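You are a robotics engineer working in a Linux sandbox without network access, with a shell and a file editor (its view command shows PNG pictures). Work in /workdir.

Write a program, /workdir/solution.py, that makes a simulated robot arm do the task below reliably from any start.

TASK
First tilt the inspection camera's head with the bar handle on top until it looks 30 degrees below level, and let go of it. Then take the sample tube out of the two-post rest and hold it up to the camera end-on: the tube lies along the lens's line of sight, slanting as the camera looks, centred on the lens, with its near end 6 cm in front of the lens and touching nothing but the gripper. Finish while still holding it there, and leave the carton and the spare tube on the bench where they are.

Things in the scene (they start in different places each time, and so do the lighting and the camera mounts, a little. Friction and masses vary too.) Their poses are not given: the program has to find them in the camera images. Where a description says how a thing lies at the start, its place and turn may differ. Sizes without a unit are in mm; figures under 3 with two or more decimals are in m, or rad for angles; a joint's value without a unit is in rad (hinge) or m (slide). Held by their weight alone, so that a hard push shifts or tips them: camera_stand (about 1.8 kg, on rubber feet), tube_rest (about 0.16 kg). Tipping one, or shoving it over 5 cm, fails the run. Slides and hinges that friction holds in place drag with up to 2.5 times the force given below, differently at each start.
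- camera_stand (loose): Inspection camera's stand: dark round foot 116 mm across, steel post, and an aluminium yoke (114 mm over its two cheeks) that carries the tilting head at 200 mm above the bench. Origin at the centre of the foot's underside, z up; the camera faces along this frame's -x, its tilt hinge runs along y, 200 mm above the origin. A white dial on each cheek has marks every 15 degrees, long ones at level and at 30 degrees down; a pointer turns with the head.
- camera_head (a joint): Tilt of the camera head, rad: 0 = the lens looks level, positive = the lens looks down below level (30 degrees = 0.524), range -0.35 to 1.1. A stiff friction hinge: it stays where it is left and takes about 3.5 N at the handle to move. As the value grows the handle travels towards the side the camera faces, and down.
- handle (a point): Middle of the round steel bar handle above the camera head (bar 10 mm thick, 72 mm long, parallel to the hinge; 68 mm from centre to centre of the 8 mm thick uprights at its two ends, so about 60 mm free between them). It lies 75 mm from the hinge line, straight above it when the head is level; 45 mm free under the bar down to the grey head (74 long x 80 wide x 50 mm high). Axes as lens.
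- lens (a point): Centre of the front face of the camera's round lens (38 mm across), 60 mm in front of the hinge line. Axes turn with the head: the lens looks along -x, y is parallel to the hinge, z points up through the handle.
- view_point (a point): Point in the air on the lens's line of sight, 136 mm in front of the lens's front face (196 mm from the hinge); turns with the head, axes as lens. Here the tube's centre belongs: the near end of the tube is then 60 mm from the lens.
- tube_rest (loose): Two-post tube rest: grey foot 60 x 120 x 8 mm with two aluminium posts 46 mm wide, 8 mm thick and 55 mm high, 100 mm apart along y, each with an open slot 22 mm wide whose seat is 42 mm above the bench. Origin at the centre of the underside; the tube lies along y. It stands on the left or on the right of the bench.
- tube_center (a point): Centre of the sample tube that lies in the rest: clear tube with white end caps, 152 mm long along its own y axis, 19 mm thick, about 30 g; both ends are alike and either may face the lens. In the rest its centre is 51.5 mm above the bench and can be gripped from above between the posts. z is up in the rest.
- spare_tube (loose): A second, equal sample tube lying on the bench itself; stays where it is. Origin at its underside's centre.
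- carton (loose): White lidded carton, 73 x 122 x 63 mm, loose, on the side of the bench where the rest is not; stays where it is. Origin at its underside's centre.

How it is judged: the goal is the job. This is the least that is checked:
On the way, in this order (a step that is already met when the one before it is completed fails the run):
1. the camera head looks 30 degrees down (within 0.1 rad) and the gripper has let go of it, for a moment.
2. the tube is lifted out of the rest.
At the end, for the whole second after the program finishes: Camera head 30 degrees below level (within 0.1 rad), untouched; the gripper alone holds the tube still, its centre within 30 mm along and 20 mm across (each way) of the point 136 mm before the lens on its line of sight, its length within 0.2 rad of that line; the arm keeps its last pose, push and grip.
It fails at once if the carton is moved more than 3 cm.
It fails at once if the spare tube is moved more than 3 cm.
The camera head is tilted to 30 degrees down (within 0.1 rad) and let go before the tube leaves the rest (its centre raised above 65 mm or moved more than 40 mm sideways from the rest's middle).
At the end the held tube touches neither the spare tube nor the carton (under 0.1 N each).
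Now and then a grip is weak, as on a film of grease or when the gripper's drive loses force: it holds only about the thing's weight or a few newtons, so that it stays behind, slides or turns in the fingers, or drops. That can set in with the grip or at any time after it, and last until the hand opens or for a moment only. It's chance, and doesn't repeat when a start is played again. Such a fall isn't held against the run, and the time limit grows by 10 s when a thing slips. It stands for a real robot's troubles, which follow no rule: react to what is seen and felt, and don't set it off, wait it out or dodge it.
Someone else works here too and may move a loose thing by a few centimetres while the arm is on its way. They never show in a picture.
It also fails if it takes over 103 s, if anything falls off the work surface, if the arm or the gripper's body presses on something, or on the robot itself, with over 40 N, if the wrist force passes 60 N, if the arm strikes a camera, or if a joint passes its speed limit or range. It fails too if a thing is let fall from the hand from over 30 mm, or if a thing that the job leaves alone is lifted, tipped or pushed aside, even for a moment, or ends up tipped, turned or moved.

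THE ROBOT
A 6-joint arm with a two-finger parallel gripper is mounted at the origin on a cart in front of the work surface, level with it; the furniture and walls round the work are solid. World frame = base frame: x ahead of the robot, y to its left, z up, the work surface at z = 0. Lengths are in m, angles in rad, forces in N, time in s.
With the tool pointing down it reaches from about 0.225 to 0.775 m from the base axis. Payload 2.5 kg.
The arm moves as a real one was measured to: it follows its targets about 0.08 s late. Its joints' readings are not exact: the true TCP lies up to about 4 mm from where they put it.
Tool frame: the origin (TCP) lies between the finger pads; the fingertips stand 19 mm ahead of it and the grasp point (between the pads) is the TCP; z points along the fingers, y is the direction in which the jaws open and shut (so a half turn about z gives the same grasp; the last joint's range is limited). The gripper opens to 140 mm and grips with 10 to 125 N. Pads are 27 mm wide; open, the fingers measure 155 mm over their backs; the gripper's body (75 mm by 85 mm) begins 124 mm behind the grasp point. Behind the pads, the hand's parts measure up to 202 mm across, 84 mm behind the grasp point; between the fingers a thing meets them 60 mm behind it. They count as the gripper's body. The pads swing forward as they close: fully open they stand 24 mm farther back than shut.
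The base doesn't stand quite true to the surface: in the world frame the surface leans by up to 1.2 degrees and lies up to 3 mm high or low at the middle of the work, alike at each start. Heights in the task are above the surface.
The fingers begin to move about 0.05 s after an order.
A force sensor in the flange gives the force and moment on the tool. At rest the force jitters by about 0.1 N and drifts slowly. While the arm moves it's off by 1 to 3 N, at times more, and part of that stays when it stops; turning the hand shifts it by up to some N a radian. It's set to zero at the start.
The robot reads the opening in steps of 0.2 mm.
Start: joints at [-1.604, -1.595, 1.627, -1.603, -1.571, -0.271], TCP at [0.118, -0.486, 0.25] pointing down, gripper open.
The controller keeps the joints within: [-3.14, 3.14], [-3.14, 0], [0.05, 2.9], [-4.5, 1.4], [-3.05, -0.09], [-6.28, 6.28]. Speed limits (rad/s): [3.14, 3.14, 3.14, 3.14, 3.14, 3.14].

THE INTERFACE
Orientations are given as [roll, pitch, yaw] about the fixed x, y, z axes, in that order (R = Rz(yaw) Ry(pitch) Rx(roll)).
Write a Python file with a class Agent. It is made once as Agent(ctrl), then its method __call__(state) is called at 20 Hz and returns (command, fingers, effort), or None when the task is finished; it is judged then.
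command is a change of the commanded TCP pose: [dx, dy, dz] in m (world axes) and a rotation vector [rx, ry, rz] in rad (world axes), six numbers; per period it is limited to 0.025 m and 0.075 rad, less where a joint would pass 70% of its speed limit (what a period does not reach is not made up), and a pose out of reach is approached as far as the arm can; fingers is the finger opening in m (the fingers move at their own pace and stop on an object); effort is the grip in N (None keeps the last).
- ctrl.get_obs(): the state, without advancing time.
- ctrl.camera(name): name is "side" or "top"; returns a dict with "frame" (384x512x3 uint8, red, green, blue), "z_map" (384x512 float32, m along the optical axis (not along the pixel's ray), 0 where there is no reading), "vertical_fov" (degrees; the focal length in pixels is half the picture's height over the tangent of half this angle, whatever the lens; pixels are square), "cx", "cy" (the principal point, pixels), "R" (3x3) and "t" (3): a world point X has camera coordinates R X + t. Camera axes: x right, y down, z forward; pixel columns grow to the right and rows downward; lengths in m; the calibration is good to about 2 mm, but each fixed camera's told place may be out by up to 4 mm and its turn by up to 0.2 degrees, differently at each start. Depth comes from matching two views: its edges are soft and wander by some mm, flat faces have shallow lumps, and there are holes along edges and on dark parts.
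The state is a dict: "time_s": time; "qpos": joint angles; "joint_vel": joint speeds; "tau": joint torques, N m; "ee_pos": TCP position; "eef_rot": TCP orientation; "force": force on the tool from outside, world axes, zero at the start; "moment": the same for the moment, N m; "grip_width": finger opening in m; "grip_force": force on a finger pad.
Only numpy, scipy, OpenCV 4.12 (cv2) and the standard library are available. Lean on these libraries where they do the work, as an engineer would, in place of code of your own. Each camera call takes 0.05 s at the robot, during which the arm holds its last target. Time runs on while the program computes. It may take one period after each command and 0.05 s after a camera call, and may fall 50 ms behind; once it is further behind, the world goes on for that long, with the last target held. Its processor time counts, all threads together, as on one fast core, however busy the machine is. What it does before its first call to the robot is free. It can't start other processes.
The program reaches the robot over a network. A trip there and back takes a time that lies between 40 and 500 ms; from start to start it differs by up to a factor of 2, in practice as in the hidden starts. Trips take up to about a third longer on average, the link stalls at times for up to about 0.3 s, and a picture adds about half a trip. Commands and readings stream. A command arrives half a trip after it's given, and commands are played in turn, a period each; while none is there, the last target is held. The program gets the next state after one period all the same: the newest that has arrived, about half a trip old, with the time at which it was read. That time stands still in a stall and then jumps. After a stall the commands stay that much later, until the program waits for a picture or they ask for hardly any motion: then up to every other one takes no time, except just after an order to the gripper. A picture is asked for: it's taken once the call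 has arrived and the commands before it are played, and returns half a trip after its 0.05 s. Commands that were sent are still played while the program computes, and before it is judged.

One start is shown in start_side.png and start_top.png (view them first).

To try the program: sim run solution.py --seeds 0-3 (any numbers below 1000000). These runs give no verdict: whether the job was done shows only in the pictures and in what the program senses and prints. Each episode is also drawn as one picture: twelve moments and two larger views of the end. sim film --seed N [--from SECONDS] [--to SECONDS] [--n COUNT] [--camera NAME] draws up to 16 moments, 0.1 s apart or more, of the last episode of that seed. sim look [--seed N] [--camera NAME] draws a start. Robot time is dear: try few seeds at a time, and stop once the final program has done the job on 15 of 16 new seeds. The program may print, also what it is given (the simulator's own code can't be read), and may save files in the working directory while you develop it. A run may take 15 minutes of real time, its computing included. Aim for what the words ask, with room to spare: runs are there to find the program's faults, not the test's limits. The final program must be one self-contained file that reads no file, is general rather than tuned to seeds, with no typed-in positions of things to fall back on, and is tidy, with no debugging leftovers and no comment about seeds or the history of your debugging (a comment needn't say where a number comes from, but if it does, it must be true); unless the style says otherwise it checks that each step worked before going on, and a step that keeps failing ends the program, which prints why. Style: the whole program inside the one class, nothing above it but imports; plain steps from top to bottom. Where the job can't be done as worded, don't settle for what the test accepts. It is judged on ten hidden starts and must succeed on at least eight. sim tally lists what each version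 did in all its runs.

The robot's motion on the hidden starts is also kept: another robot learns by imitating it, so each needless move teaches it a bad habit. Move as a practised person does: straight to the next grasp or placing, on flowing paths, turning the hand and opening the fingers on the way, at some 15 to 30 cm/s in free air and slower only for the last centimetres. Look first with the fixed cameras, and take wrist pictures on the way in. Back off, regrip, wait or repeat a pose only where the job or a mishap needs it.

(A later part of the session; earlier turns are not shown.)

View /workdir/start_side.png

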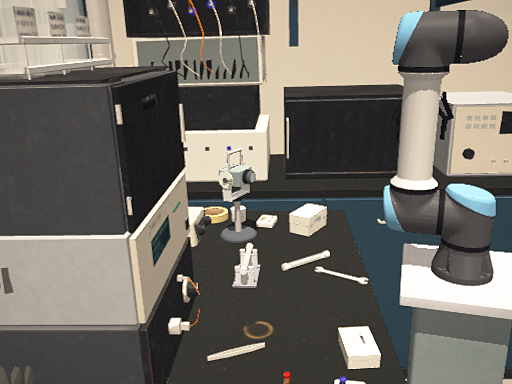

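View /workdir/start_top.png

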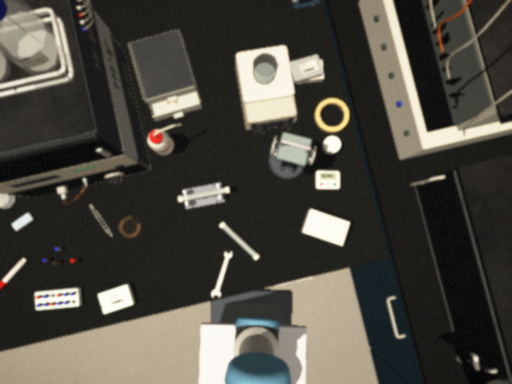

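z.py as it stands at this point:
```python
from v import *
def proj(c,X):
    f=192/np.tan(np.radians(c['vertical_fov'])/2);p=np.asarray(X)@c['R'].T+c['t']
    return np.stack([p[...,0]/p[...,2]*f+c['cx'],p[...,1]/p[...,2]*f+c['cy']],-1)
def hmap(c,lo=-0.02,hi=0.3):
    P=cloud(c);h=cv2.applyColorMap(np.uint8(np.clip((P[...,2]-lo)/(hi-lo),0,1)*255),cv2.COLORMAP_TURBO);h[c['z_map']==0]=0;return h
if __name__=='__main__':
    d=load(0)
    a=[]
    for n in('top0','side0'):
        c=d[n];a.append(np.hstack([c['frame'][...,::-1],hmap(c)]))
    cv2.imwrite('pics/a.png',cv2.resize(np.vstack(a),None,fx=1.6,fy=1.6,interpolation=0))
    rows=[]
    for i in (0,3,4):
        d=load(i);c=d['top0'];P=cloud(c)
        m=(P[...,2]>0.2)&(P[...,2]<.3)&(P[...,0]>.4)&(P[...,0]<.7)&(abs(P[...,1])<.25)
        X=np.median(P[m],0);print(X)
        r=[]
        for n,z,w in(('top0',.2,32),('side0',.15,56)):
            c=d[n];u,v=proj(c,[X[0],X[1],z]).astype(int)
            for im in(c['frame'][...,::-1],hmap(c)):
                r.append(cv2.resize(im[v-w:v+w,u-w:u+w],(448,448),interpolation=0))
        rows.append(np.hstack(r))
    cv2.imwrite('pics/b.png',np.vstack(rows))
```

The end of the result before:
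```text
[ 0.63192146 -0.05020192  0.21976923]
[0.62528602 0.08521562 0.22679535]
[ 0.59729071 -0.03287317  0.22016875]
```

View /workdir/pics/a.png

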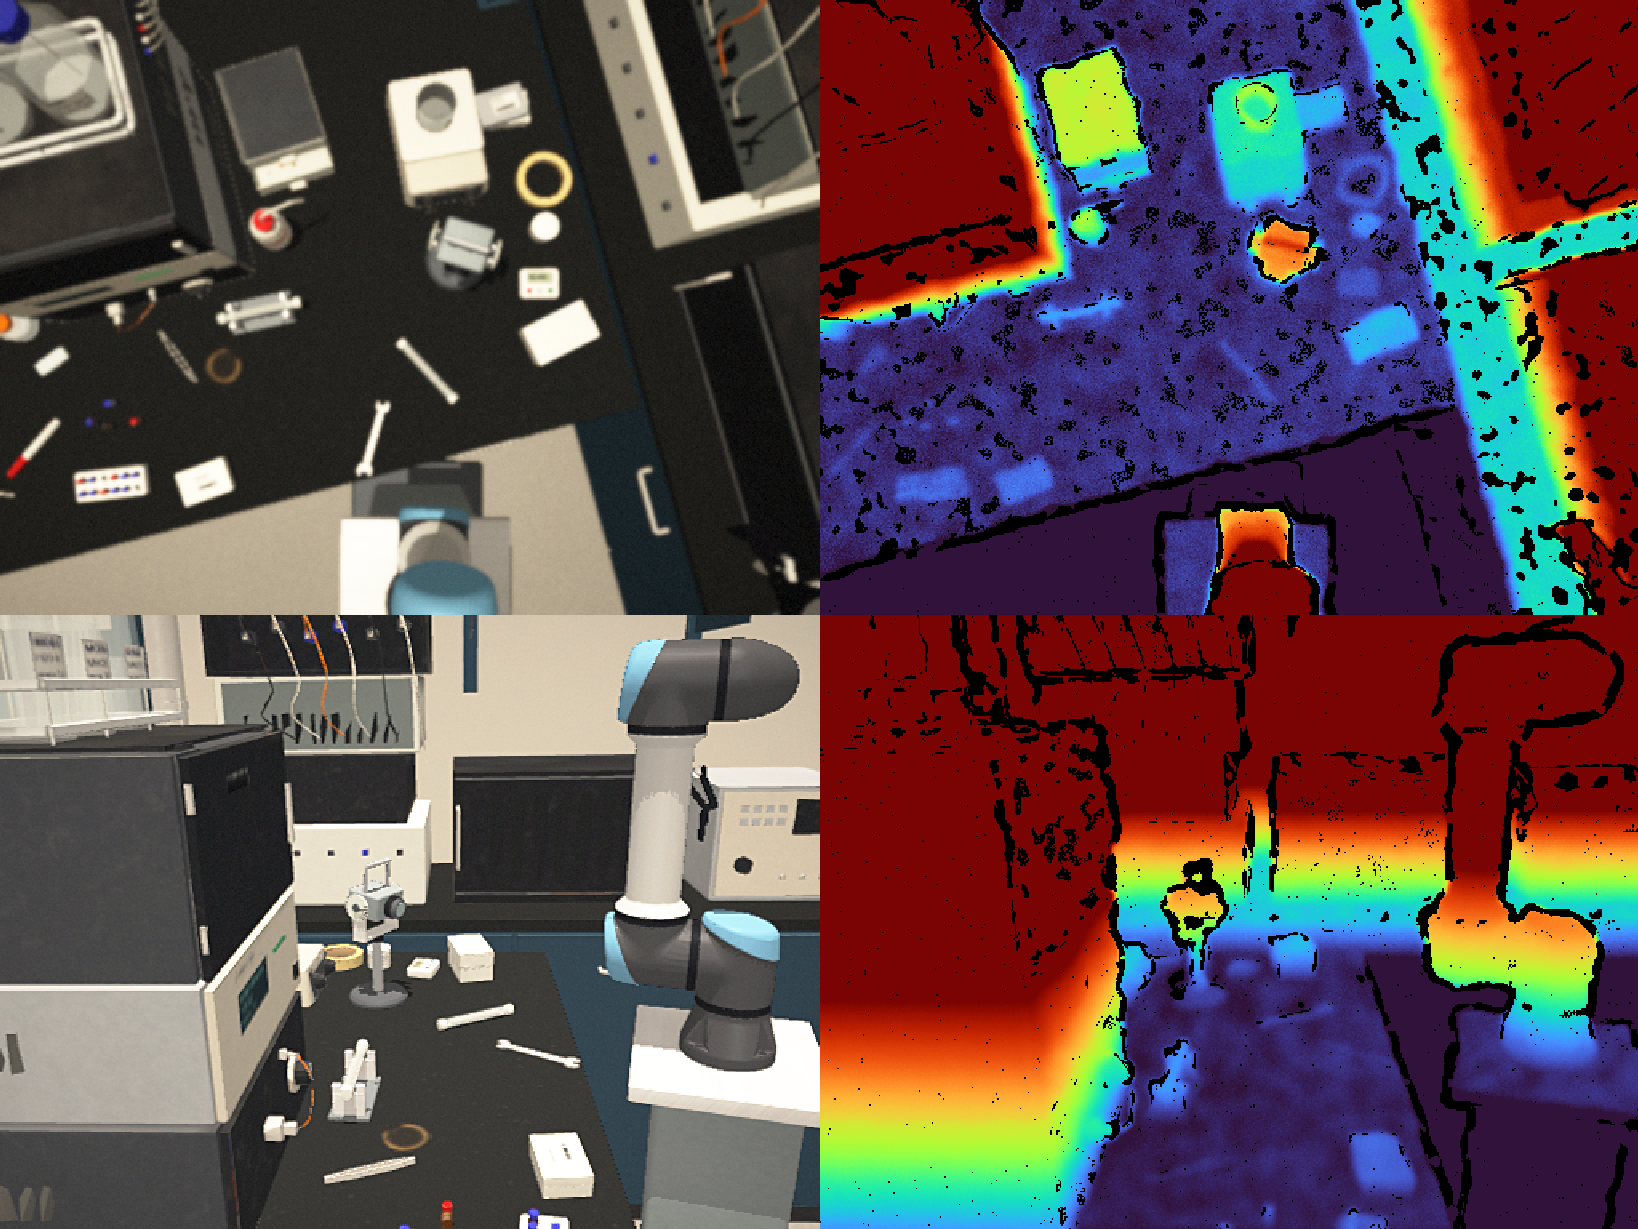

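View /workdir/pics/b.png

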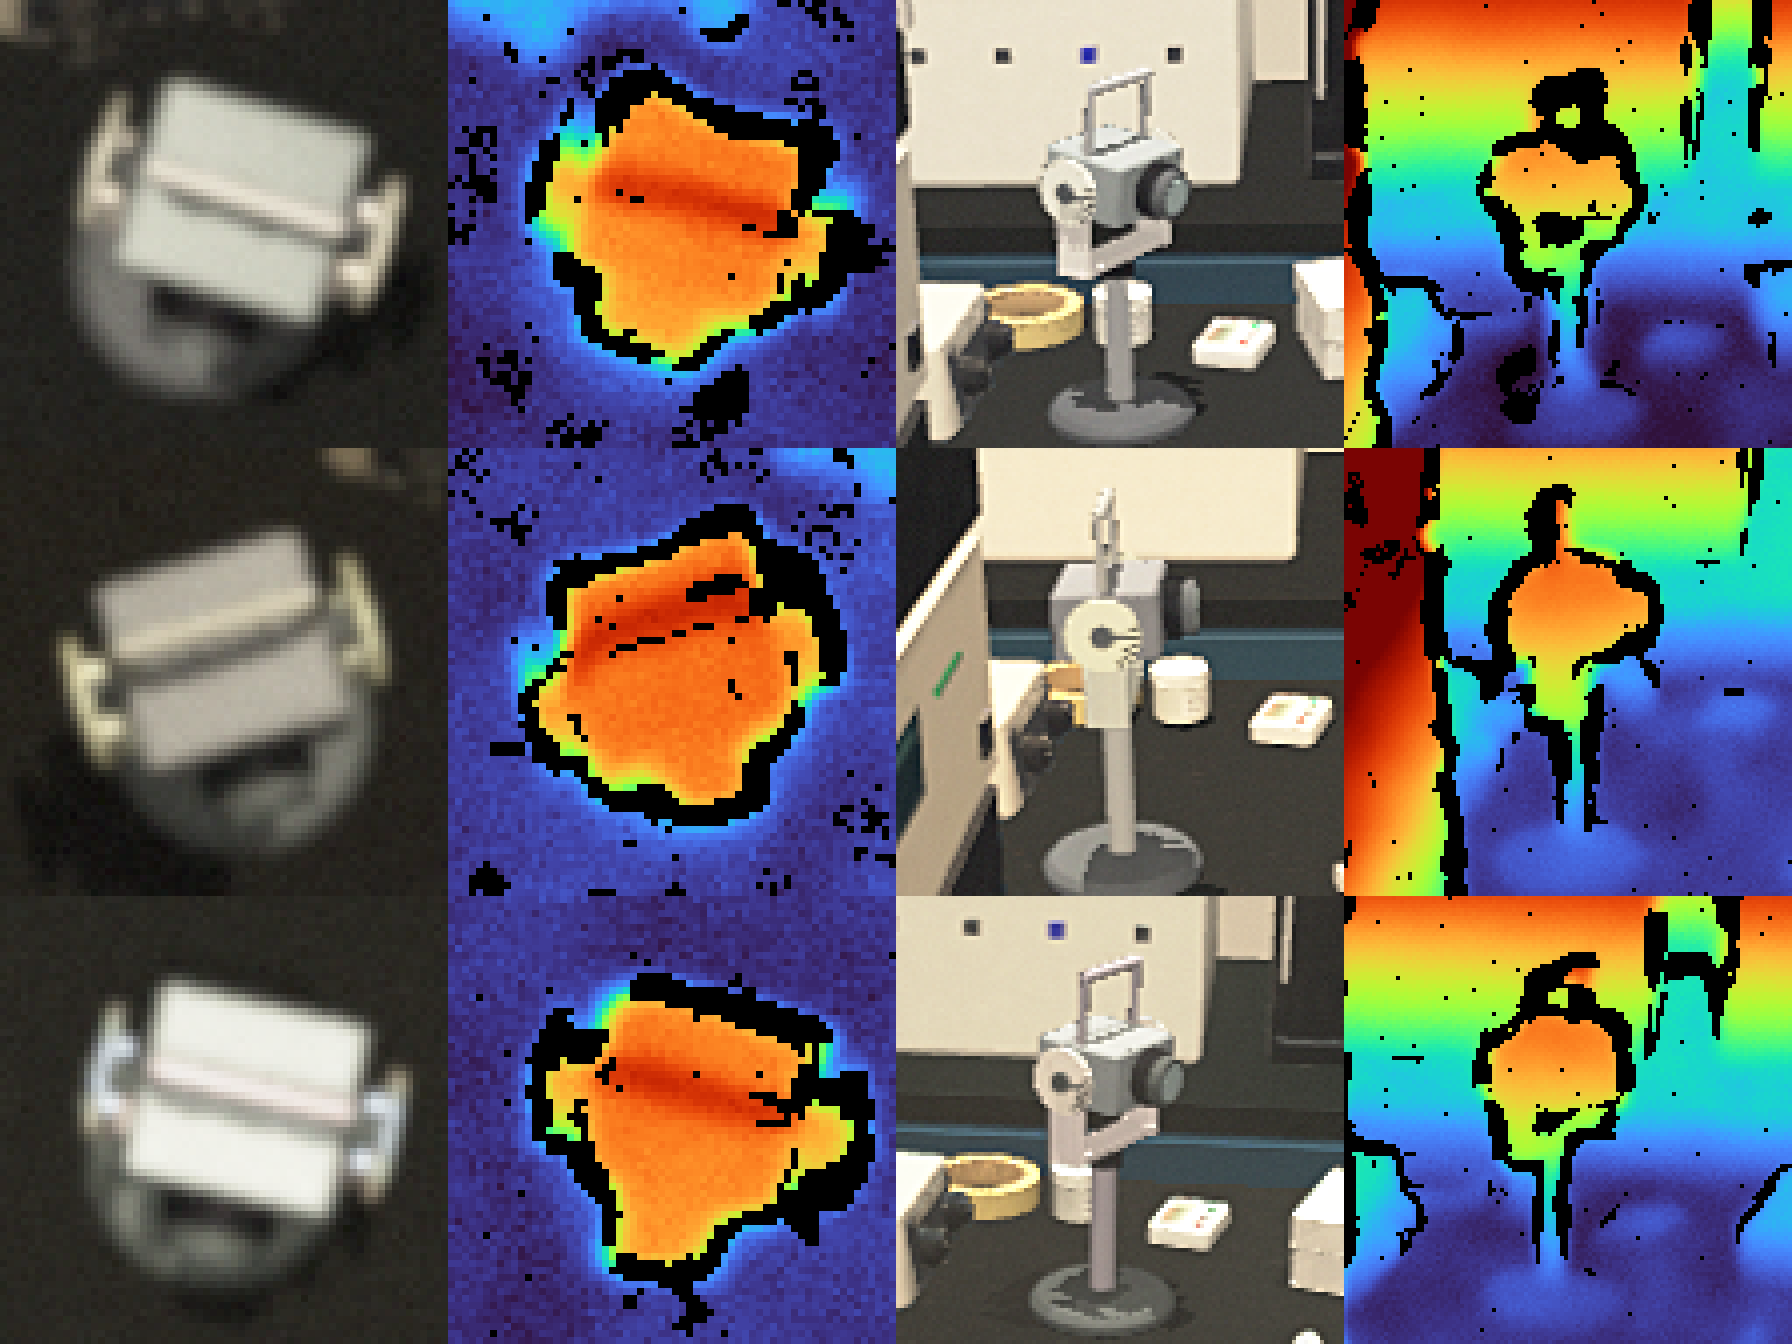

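```bash
cd /workdir; sim look --seed 0; sim look --seed 0 --camera foo; cat > z2.py <<'E'
from z import *
px={0:(162,195),1:(314,202),4:(162,232),5:(355,240)}
rows=[]
for i,(u,v) in px.items():
    d=load(i);c=d['top0'];P=cloud(c);X=np.median(P[v-2:v+3,u-2:u+3].reshape(-1,3),0);print(X)
    r=[]
    for n,z,w in(('top0',.03,34),('side0',.03,40)):
        c=d[n];u,v=proj(c,[X[0],X[1],z]).astype(int)
        for im in(c['frame'][...,::-1],hmap(c,-.02,.1)):
            r.append(cv2.resize(im[v-w:v+w,u-w:u+w],(400,400),interpolation=0))
    rows.append(np.hstack(r))
cv2.imwrite('pics/b.png',np.vstack(rows))
# height map
H=np.full((600,800),-.1)
for i in range(8):
    d=load(i)
    for n in('top0','side0'):
        P=cloud(d[n])[d[n]['z_map']>0]
        if i>0 and n=='side0':continue
        r=((1.0-P[:,0])/.002).astype(int);c=((.8-P[:,1])/.002).astype(int);m=(r>=0)&(r<600)&(c>=0)&(c<800)
        np.maximum.at(H,(r[m],c[m]),P[m,2])
im=cv2.applyColorMap(np.uint8(np.clip((H+.05)/.65,0,1)*255),cv2.COLORMAP_TURBO)
im=cv2.resize(im,None,fx=2,fy=2,interpolation=0)
for k in range(0,1600,100):
    cv2.line(im,(k,0),(k,1200),(255,255,255));cv2.line(im,(0,k),(1600,k),(255,255,255))
    cv2.putText(im,'%.1f'%(.8-k/1000),(k,15),0,.5,(255,255,255));cv2.putText(im,'%.1f'%(1-k/1000),(0,k),0,.5,(255,255,255))
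cv2.imwrite('pics/a.png',im)
E
python3 z2.py
```

View /workdir/pics/a.png

View /workdir/pics/b.png

```text
picture: /workdir/pics/look_1.png
[0.53704281 0.31259659 0.03794234]
[ 0.49407875 -0.15398632  0.04828536]
[0.44390154 0.2903052  0.03809475]
[ 0.38980658 -0.28634974  0.05725739]
refused: cameras: side, top
```

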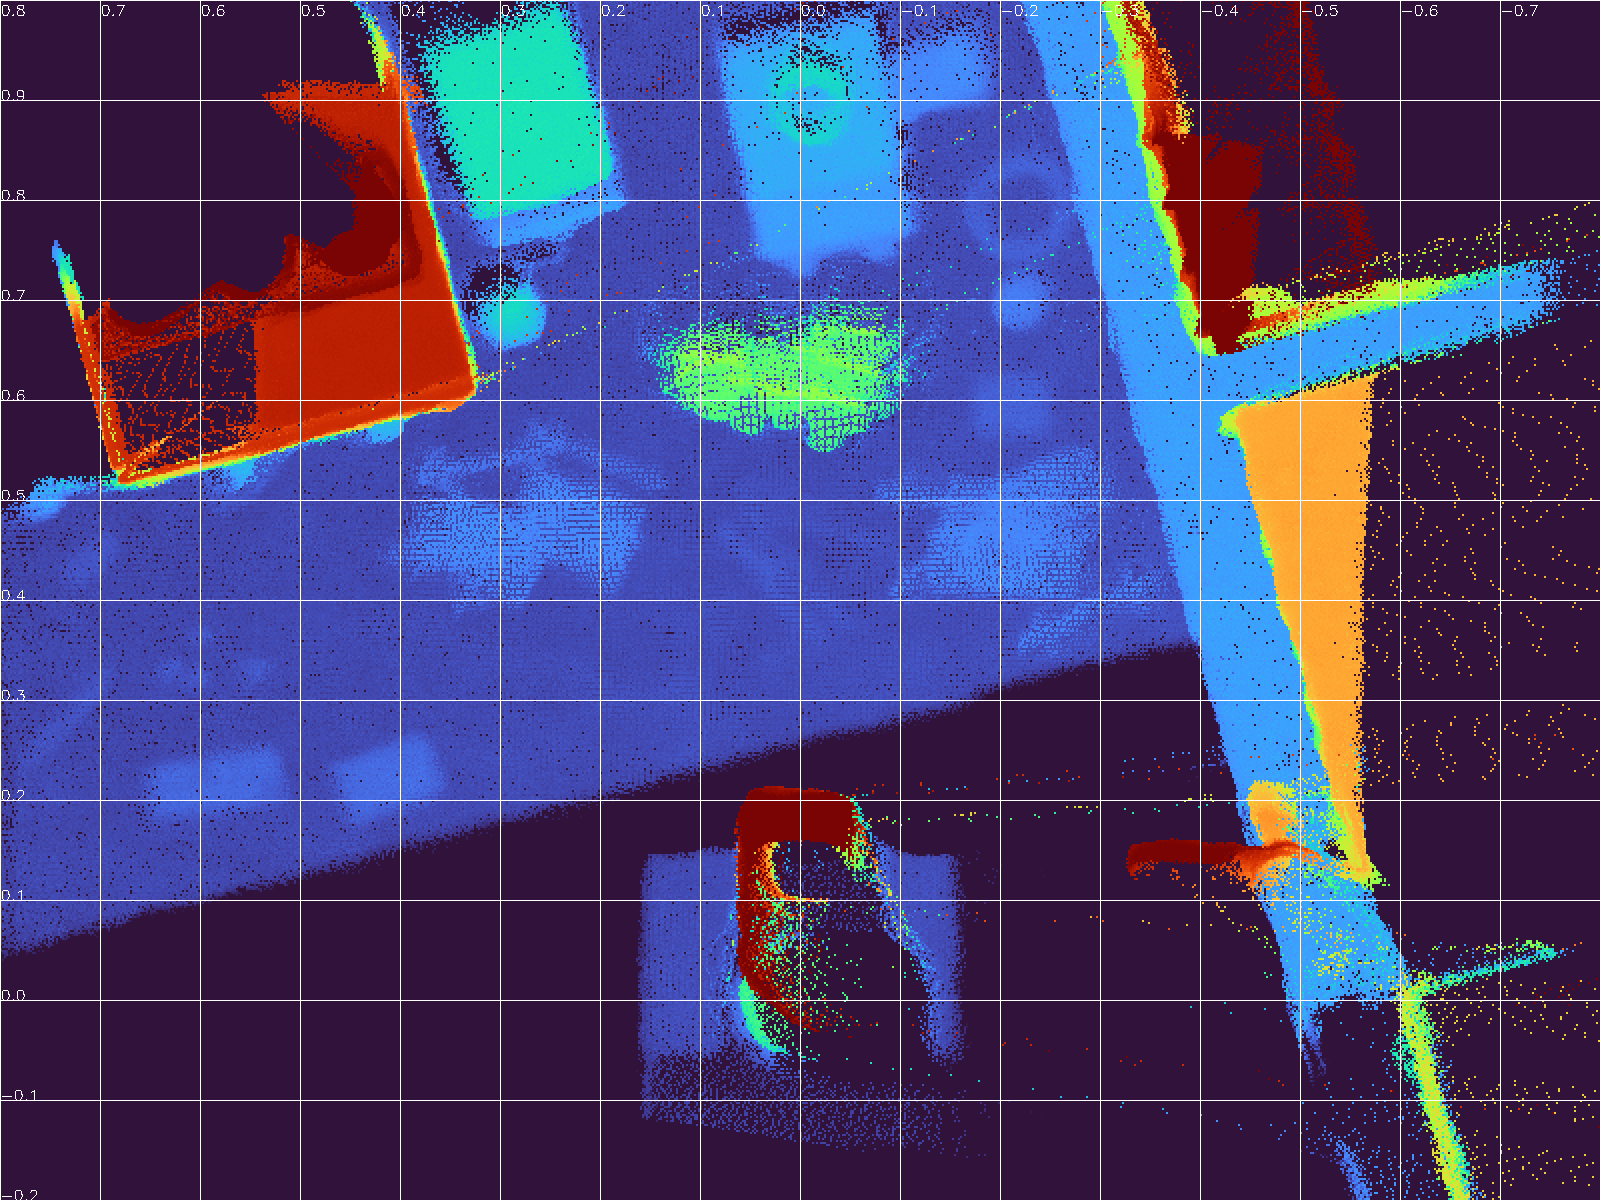

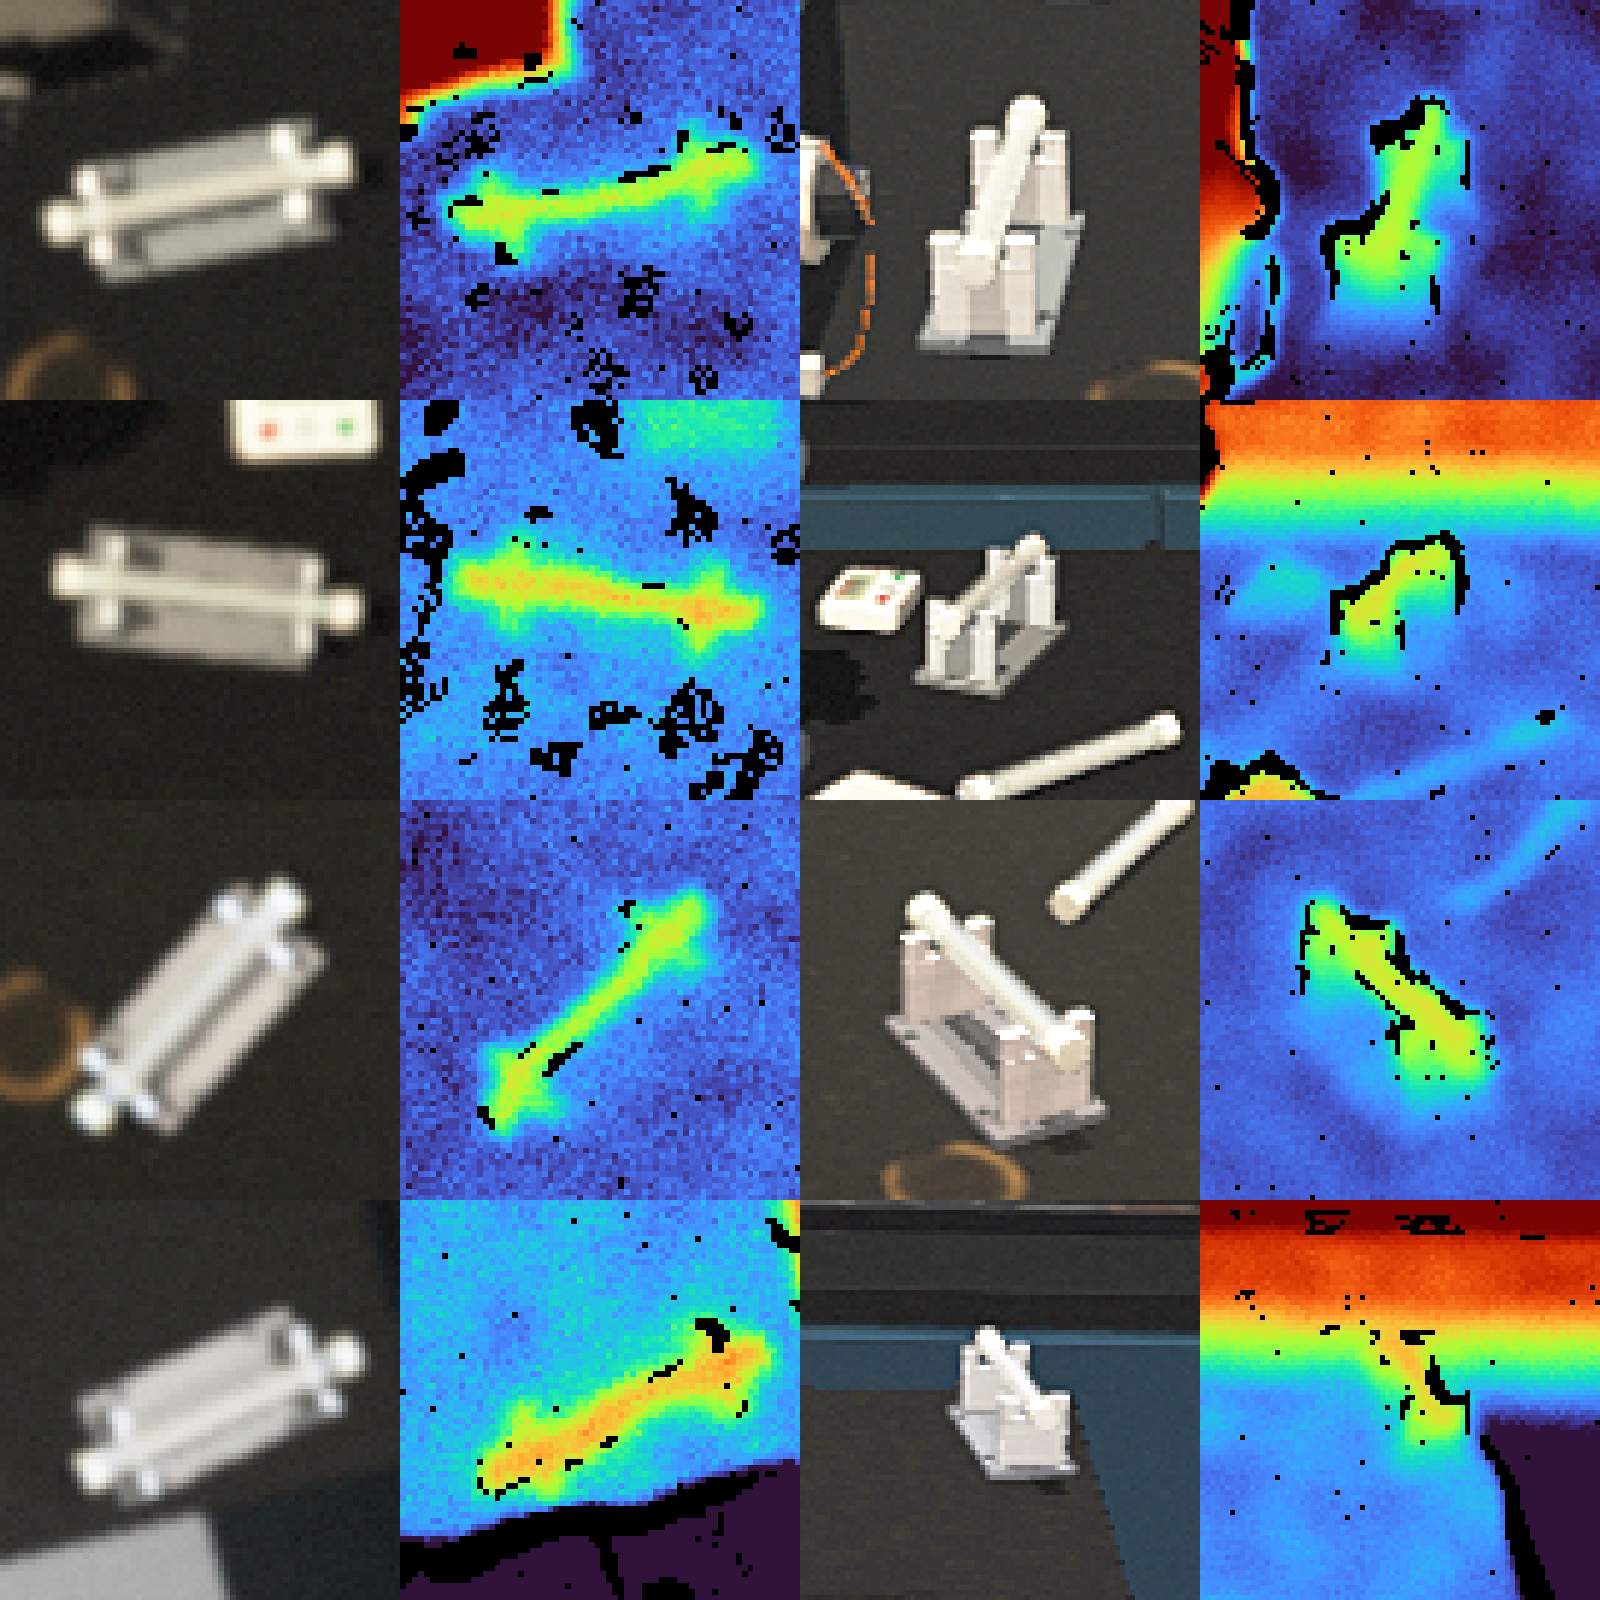

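```bash
cd /workdir; cat > pl.py <<'E'
from z import *
for i in range(8):
    d=load(i);s=''
    for n in('top0','top1','side0','side1'):
        P=cloud(d[n])[d[n]['z_map']>0];P=P[(P[:,0]>.25)&(P[:,0]<.75)&(abs(P[:,1]-.05)<.4)&(abs(P[:,2])<.03)]
        A=np.c_[P[:,0]-.5,P[:,1],np.ones(len(P))];m=np.ones(len(P),bool)
        for t in(.012,.008,.006,.006,.006):
            w=np.linalg.lstsq(A[m],P[m,2],rcond=None)[0];m=abs(A@w-P[:,2])<t
        s+=str((w*1000).round(1))+' %.1f | '%(np.std((A@w-P[:,2])[m])*1000)
    print(s)
q=d['st']['qpos']
def fk(q):
    T=np.diag([-1.,-1,1,1]);o=[]
    for t,dd,a,al in zip(q,[.1625,0,0,.1333,.0997,.0996],[0,-.425,-.3922,0,0,0],[np.pi/2,0,0,np.pi/2,-np.pi/2,0]):
        c,s,ca,sa=np.cos(t),np.sin(t),np.cos(al),np.sin(al)
        T=T@np.array([[c,-s*ca,s*sa,a*c],[s,c*ca,-c*sa,a*s],[0,sa,ca,dd],[0,0,0,1]]);o.append(T[:3,3])
    return np.array(o)
print(fk(q))
r=[]
for i in (1,3,5,6,7,2):
    d=load(i);P=cloud(d['top0'])
    m=(P[...,2]>0.2)&(P[...,2]<.3)&(P[...,0]>.4)&(P[...,0]<.7)&(abs(P[...,1])<.25)
    X=np.median(P[m],0);c=d['side0'];u,v=proj(c,[X[0],X[1],.14]).astype(int)
    r.append(cv2.resize(c['frame'][v-56:v+56,u-30:u+30,::-1],None,fx=7,fy=7,interpolation=cv2.INTER_CUBIC))
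cv2.imwrite('pics/b.png',np.vstack([np.hstack(r[:3]),np.hstack(r[3:])]))
E
python3 pl.py
```

View /workdir/pics/b.png

```text
[-4.3 -8.3 -6.1] 3.0 | [-5.3 -8.4 -6.3] 3.1 | [ -8.6  -4.9 -13. ] 2.6 | [ -8.   -3.9 -13.4] 2.6 | 
[-2.8 -7.1  0.7] 3.1 | [-4.5 -5.8  0.6] 3.1 | [ 1.6 -2.5 -5.3] 2.6 | [ 1.6 -2.2 -5.6] 2.5 | 
[ -7.4 -12.1  -3.2] 3.1 | [-3.6 -9.5 -3. ] 3.1 | [ -4.8 -11.1   1.2] 2.7 | [ -4.2 -10.6   1.6] 2.7 | 
[-5.5 -6.   1.7] 3.1 | [-6.2 -5.8  1.9] 3.0 | [ -5.3 -10.1   0.1] 2.5 | [ -3.6 -10.3   0.5] 2.6 | 
[-6.1 -9.9 -4.4] 3.0 | [-5.4 -9.3 -4.5] 3.0 | [-2.2 -3.1 -5.6] 2.6 | [-3.5 -2.9 -5.1] 2.7 | 
[ -4.6 -10.    4.6] 3.1 | [-4.6 -9.9  4.4] 3.0 | [ 1.5 -9.   2.2] 2.7 | [ 2.7 -8.2  1.6] 2.6 | 
[ 0.3 -6.5 -0.5] 3.0 | [ 0.6 -6.3 -0.7] 3.0 | [ -4.3 -10.6  -0.2] 2.5 | [ 0.  -7.5 -0.2] 2.6 | 
[ -3.2  -5.6 -11.7] 3.1 | [ -3.6  -5.6 -11.5] 3.1 | [ 3.7 -4.7 -1.4] 2.5 | [ 1.6 -6.3 -1.4] 2.6 | 
[[ 0.00000000e+00  0.00000000e+00  1.62500000e-01]
 [ 3.37342772e-04  1.00674675e-02  5.87380609e-01]
 [-1.27901822e-02 -3.81702985e-01  5.74557955e-01]
 [ 1.20435046e-01 -3.86167124e-01  5.74557955e-01]
 [ 1.17096152e-01 -4.85811199e-01  5.74558321e-01]
 [ 1.17095774e-01 -4.85811553e-01  4.74958321e-01]]
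```

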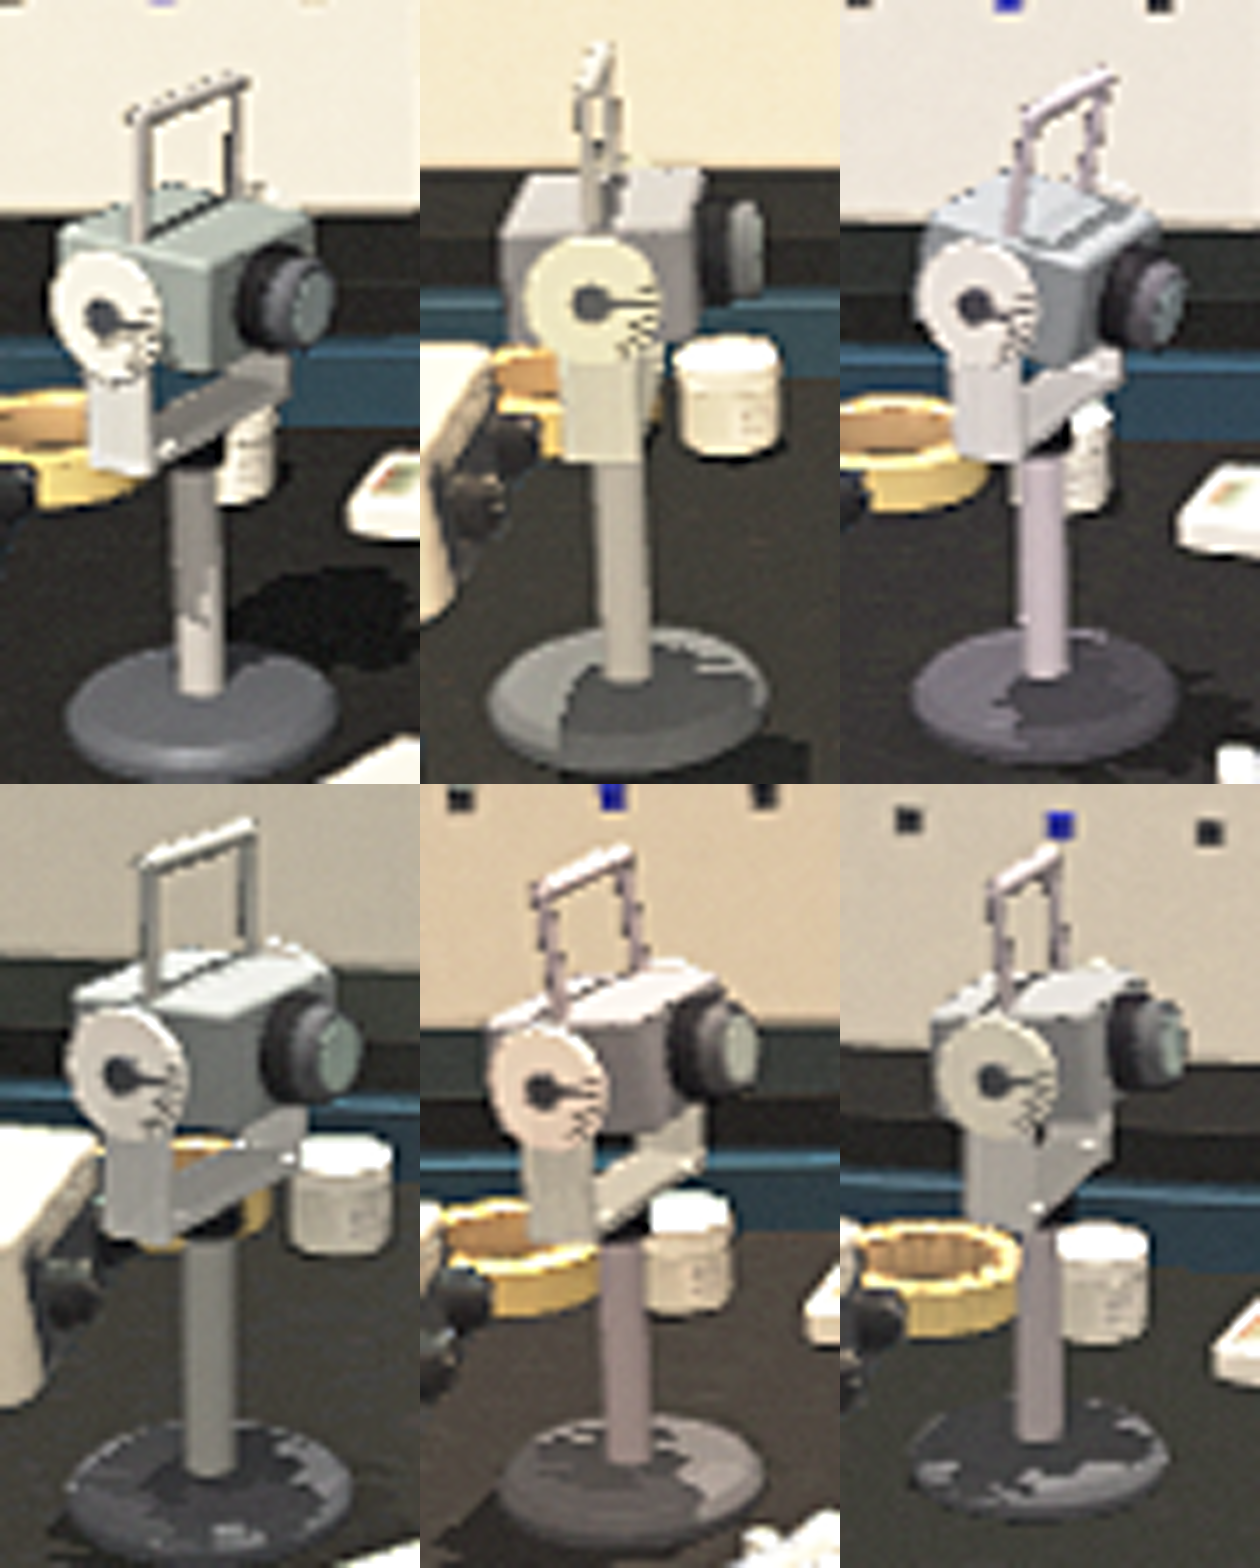

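```bash
cd /workdir; cat > per.py <<'E'
import numpy as np, cv2
from scipy.spatial.transform import Rotation
class P:
    # (centre, half sizes, axis of a cylinder or None for a box, moves with the joint)
    STAND = [((0, 0, 7), (57, 57, 5), 2, 0),
             ((0, 0, 70), (10, 10, 58), 2, 0),
             ((0, 0, 143), (15, 53, 4), None, 0),
             ((0, 50, 172), (15, 4, 30), None, 0), ((0, -50, 172), (15, 4, 30), None, 0),
             ((0, 55, 200), (26, 1, 26), 1, 0), ((0, -55, 200), (26, 1, 26), 1, 0),
             ((0, 57, 200), (7, 1, 7), 1, 0), ((0, -57, 200), (7, 1, 7), 1, 0),
             ((0, 0, 0), (37, 40, 25), None, 1),
             ((-43, 0, 0), (6, 22, 22), 0, 1), ((-55, 0, 0), (5, 19, 19), 0, 1),
             ((0, 34, 48), (4, 4, 24), 2, 1), ((0, -34, 48), (4, 4, 24), 2, 1),
             ((0, 0, 75), (5, 36, 5), 1, 1)]
    TUBE = [((0, 0, 0), (8.5, 62, 8.5), 1, 1), ((0, 69, 0), (9.5, 7, 9.5), 1, 1), ((0, -69, 0), (9.5, 7, 9.5), 1, 1)]
    REST = [((0, 0, 4), (30, 60, 4), None, 0),
            ((0, 50, 31.5), (23, 4, 23.5), None, 0), ((0, -50, 31.5), (23, 4, 23.5), None, 0)] + TUBE
    rng=np.random.default_rng(0)
    def prep(self,c):
        c=dict(c)
        c['f']=192/np.tan(np.radians(c['vertical_fov'])/2)
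        c['eye']=-c['R'].T@c['t']
        c['img']=np.sqrt(c['frame'].astype(np.float32)/255)
        c['grad']={}
        return c
    def project(self,c,X):
        p=(X-c['eye'])@c['R'].T
        return p[...,:2]/p[...,2:]*c['f']+(c['cx'],c['cy'])
    def gradient(self,c,blur):
        if blur not in c['grad']:
            im=cv2.GaussianBlur(c['img'],(0,0),.6)
            gx,gy=cv2.Sobel(im,-1,1,0,scale=1/8),cv2.Sobel(im,-1,0,1,scale=1/8)
            one=np.ones((1,3),np.float32)
            J=cv2.merge([cv2.transform(a,one) for a in(gx*gx,2*gx*gy,gy*gy)])
            m=J[...,0]+J[...,2]
            J*=(1/(np.sqrt(m)+.08)**2)[...,None]
            c['grad'][blur]=cv2.GaussianBlur(J,(0,0),blur) if blur else J
        return c['grad'][blur]
    def outline(self,parts,frames,c,step=.006):
        """visible edge points"""
        pts,tan,body=[],[],[]
        eyes=[(c['eye']-T[:3,3])@T[:3,:3] for T in frames]
        for mid,half,axis,b in parts:
            mid,half=np.array(mid)/1e3,np.array(half)/1e3
            lines=[];I=np.eye(3)
            if axis is None:
                for k in range(3):
                    u,v=I[k-1]*half,I[k-2]*half
                    lines+=[(k,s*u+t*v) for s in(-1,1) for t in(-1,1)]
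            else:
                r=half[axis-1];w=np.cross(I[axis],eyes[b]-mid);w*=r/np.linalg.norm(w)
                lines=[(axis,w),(axis,-w)]
                a=np.linspace(0,2*np.pi,max(8,int(2*np.pi*r/step)),endpoint=False)[:,None]
                ring=np.cos(a)*I[axis-1]+np.sin(a)*I[axis-2]
                for s in(-1,1):
                    pts.append(mid+r*ring+s*half*I[axis]);tan.append(np.cross(ring,I[axis]));body.append(np.full(len(a),b))
            for k,o in lines:
                n=max(1,round(2*half[k]/step));s=((np.arange(n)+.5)/n*2-1)[:,None]
                pts.append(mid+o+s*half*I[k]);tan.append(np.tile(I[k],(n,1)));body.append(np.full(n,b))
        pts,tan,body=map(np.concatenate,(pts,tan,body))
        T=frames[body];X=np.einsum('nij,nj->ni',T[:,:3,:3],pts)+T[:,:3,3]
        ray=c['eye']-X;ray/=np.linalg.norm(ray,axis=1,keepdims=True)
        seen=np.ones(len(X),bool)
        for mid,half,axis,b in parts:
            o=(X-frames[b,:3,3])@frames[b,:3,:3]-np.array(mid)/1e3;d=ray@frames[b,:3,:3]+1e-9
            h=np.array(half)/1e3-3e-4
            t0,t1=(-h-o)/d,(h-o)/d
            near,far=np.minimum(t0,t1).max(1),np.maximum(t0,t1).min(1)
            if axis is not None:
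                o,d=np.delete(o,axis,1),np.delete(d,axis,1)
                A,B=(d*d).sum(1),(o*d).sum(1);root=np.sqrt(np.maximum(B*B-A*((o*o).sum(1)-h[axis-1]**2),0))
                near,far=np.maximum(near,(-B-root)/A),np.minimum(far,(-B+root)/A)
            seen&=(far<=near)|(far<0)
        e=self.project(c,X+1e-3*np.einsum('nij,nj->ni',T[:,:3,:3],tan))-self.project(c,X)
        L=np.linalg.norm(e,axis=1)+1e-9
        q=np.c_[e[:,1]**2,-e[:,0]*e[:,1],e[:,0]**2]/L[:,None]**2
        return pts[seen],body[seen],q[seen],(L/L[seen].sum())[seen]
    def score(self,c,edges,frames,blur):
        pts,body,q,w=edges
        K=np.array([[c['f'],0,c['cx']],[0,c['f'],c['cy']],[0,0,1]])@np.c_[c['R'],-c['R']@c['eye']]
        M=(K@frames).astype(np.float32).transpose(0,2,1,3).reshape(len(frames),3,-1)
        H=np.zeros((len(pts),frames.shape[1],4),np.float32);H[np.arange(len(pts)),body]=np.c_[pts,np.ones(len(pts))]
        p=(M.reshape(-1,M.shape[2])@H.reshape(len(pts),-1).T).reshape(len(frames),3,-1)
        J=cv2.remap(self.gradient(c,blur),p[:,0]/p[:,2],p[:,1]/p[:,2],cv2.INTER_LINEAR)
        q=q-.4*(q[:,::-1]*(1,-1,1))
        return J.reshape(len(frames),-1)@(q*w[:,None]).ravel().astype(np.float32)
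    def placed(self,p):
        p=np.atleast_2d(p);T=np.tile(np.eye(4),(len(p),1,1))
        T[:,:3,:3]=self.lean@Rotation.from_rotvec(p[:,3,None]*(0,0,1)).as_matrix()
        T[:,:3,3]=p[:,:3];T[:,2,3]+=p[:,:2]@self.plane[:2]+self.plane[2]
        return T
    def stand_frames(self,p):
        p=np.atleast_2d(p);T=self.placed(p);J=np.tile(np.eye(4),(len(p),1,1))
        J[:,:3,:3]=Rotation.from_rotvec(p[:,4,None]*(0,-1,0)).as_matrix();J[:,2,3]=.2
        return np.stack([T,T@J],1)
    def rest_frames(self,p):
        p=np.atleast_2d(p);T=self.placed(p);J=np.tile(np.eye(4),(len(p),1,1))
        J[:,1,3]=p[:,4];J[:,2,3]=.0515
        return np.stack([T,T@J],1)
    def fit(self,parts,frames,cams,p,spread,blurs=(2,2,1,1,0,0,0,0),n=250):
        p=np.array(p,float);cov=np.diag(np.square(spread))
        for i,blur in enumerate(blurs):
            if i%3==0: edges=[self.outline(parts,frames(p)[0],c) for c in cams]
            C=self.rng.multivariate_normal(p,cov,n);C[0]=p
            F=frames(C);s=sum(self.score(c,e,F,blur) for c,e in zip(cams,edges))/len(cams)
            best=C[np.argsort(-s)[:n//12]]
            p=best.mean(0);cov=.25*cov+np.cov(best.T)
        return p,s.max()
E
cat > t1.py <<'E'
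from z import *
from per import *
import time
np.set_printoptions(precision=4,suppress=True,linewidth=200)
A=P();A.plane=np.array([-.003,-.0075,-.0008]);A.lean=Rotation.from_rotvec([A.plane[1],-A.plane[0],0]).as_matrix()
def over(c,parts,F,w,sc=6):
    pts,b,q,_=A.outline(parts,F,c,.003);X=np.einsum('nij,nj->ni',F[b,:3,:3],pts)+F[b,:3,3];uv=A.project(c,X)
    u,v=((uv.max(0)+uv.min(0))/2).astype(int)
    im=cv2.resize(c['frame'][v-w:v+w,u-w:u+w,::-1],None,fx=sc,fy=sc,interpolation=cv2.INTER_CUBIC)
    for a in uv: cv2.circle(im,tuple(int(k) for k in (a-(u-w,v-w)+.5)*sc),1,(0,0,255),-1)
    return im
if __name__=='__main__':
  ims=[];res=[]
  for i in range(8):
    d=load(i)
    for k in '01':
        t=time.process_time()
        top,side=A.prep(d['top'+k]),A.prep(d['side'+k]);Q=cloud(top)
        m=(Q[...,2]>0.19)&(Q[...,2]<.3)&(Q[...,0]>.4)&(Q[...,0]<.72)&(abs(Q[...,1])<.25)
        X=np.median(Q[m],0)
        p,s=A.fit(A.STAND,A.stand_frames,[top],[X[0],X[1],0,0,0],[.008,.008,0,.25,.08],(2,2,2,1,1,1,0,0,0,0,0))
        p2,s2=A.fit(A.STAND,A.stand_frames,[side],p,[.005,0,.005,.03,.05])
        print(i,p,round(s,3),p2-p,round(s2,3),round(time.process_time()-t,2))
    res.append((p,p2))
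    if i<4: ims.append(np.vstack([cv2.resize(over(top,A.STAND,A.stand_frames(p)[0],30,11),(480,480)),over(side,A.STAND,A.stand_frames(p2)[0],56,7)[:,152:-152]]))
  cv2.imwrite('pics/a.png',np.hstack(ims));pickle.dump(res,open('res.pk','wb'))
E
OMP_NUM_THREADS=1 python3 t1.py
```

View /workdir/pics/a.png

```text
0 [ 0.6431 -0.0533 -0.     -0.2821  0.1167] 0.264 [-0.0046  0.     -0.0089  0.0026 -0.0116] 0.249 0.15
0 [ 0.6433 -0.0531  0.     -0.282   0.1187] 0.265 [-0.0049  0.     -0.0088  0.0035 -0.0118] 0.25 0.13
1 [ 0.6199  0.0391  0.     -0.2462  0.0544] 0.28 [ 0.004  -0.     -0.0081  0.0205  0.0114] 0.287 0.15
1 [ 0.62    0.0391 -0.     -0.2479  0.0557] 0.279 [ 0.0039  0.     -0.0082  0.0212  0.0093] 0.287 0.12
2 [ 0.658  -0.0478  0.      0.0537 -0.1463] 0.24 [ 0.0003  0.      0.004  -0.0015  0.0002] 0.211 0.13
2 [ 0.658  -0.0478 -0.      0.0528 -0.1454] 0.24 [ 0.0003 -0.      0.0041 -0.0004 -0.    ] 0.21 0.13
3 [ 0.6314  0.0893  0.      0.2771 -0.06  ] 0.232 [-0.0006 -0.      0.0039  0.0004  0.0687] 0.279 0.13
3 [ 0.6314  0.0886 -0.      0.2798 -0.0639] 0.231 [-0.0003 -0.      0.0036  0.0015  0.0674] 0.281 0.14
4 [ 0.6074 -0.0379  0.     -0.2565  0.0504] 0.268 [ 0.0048 -0.     -0.0048  0.0295 -0.0009] 0.242 0.13
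4 [ 0.6073 -0.0379  0.     -0.2563  0.0493] 0.267 [ 0.0049 -0.     -0.0048  0.0286  0.0001] 0.242 0.13
5 [ 0.6199  0.0095 -0.     -0.0721  0.1852] 0.223 [-0.0013 -0.     -0.0002  0.01    0.0316] 0.245 0.13
5 [ 0.6199  0.0095  0.     -0.0698  0.1836] 0.223 [-0.0013 -0.     -0.0003  0.0077  0.0327] 0.245 0.13
6 [ 0.6405  0.0812 -0.     -0.1713  0.1042] 0.275 [-0.0011 -0.     -0.0012  0.0276 -0.159 ] 0.231 0.13
6 [ 0.6399  0.0812  0.     -0.1655  0.0944] 0.268 [-0.0005  0.     -0.0013  0.0225 -0.1495] 0.231 0.14
7 [ 0.642   0.0098 -0.     -0.1207 -0.1427] 0.242 [0.0001 0.     0.0012 0.0145 0.0015] 0.243 0.13
7 [ 0.642   0.0098 -0.     -0.1211 -0.1426] 0.242 [0.0001 0.     0.0014 0.0145 0.0013] 0.243 0.13
```

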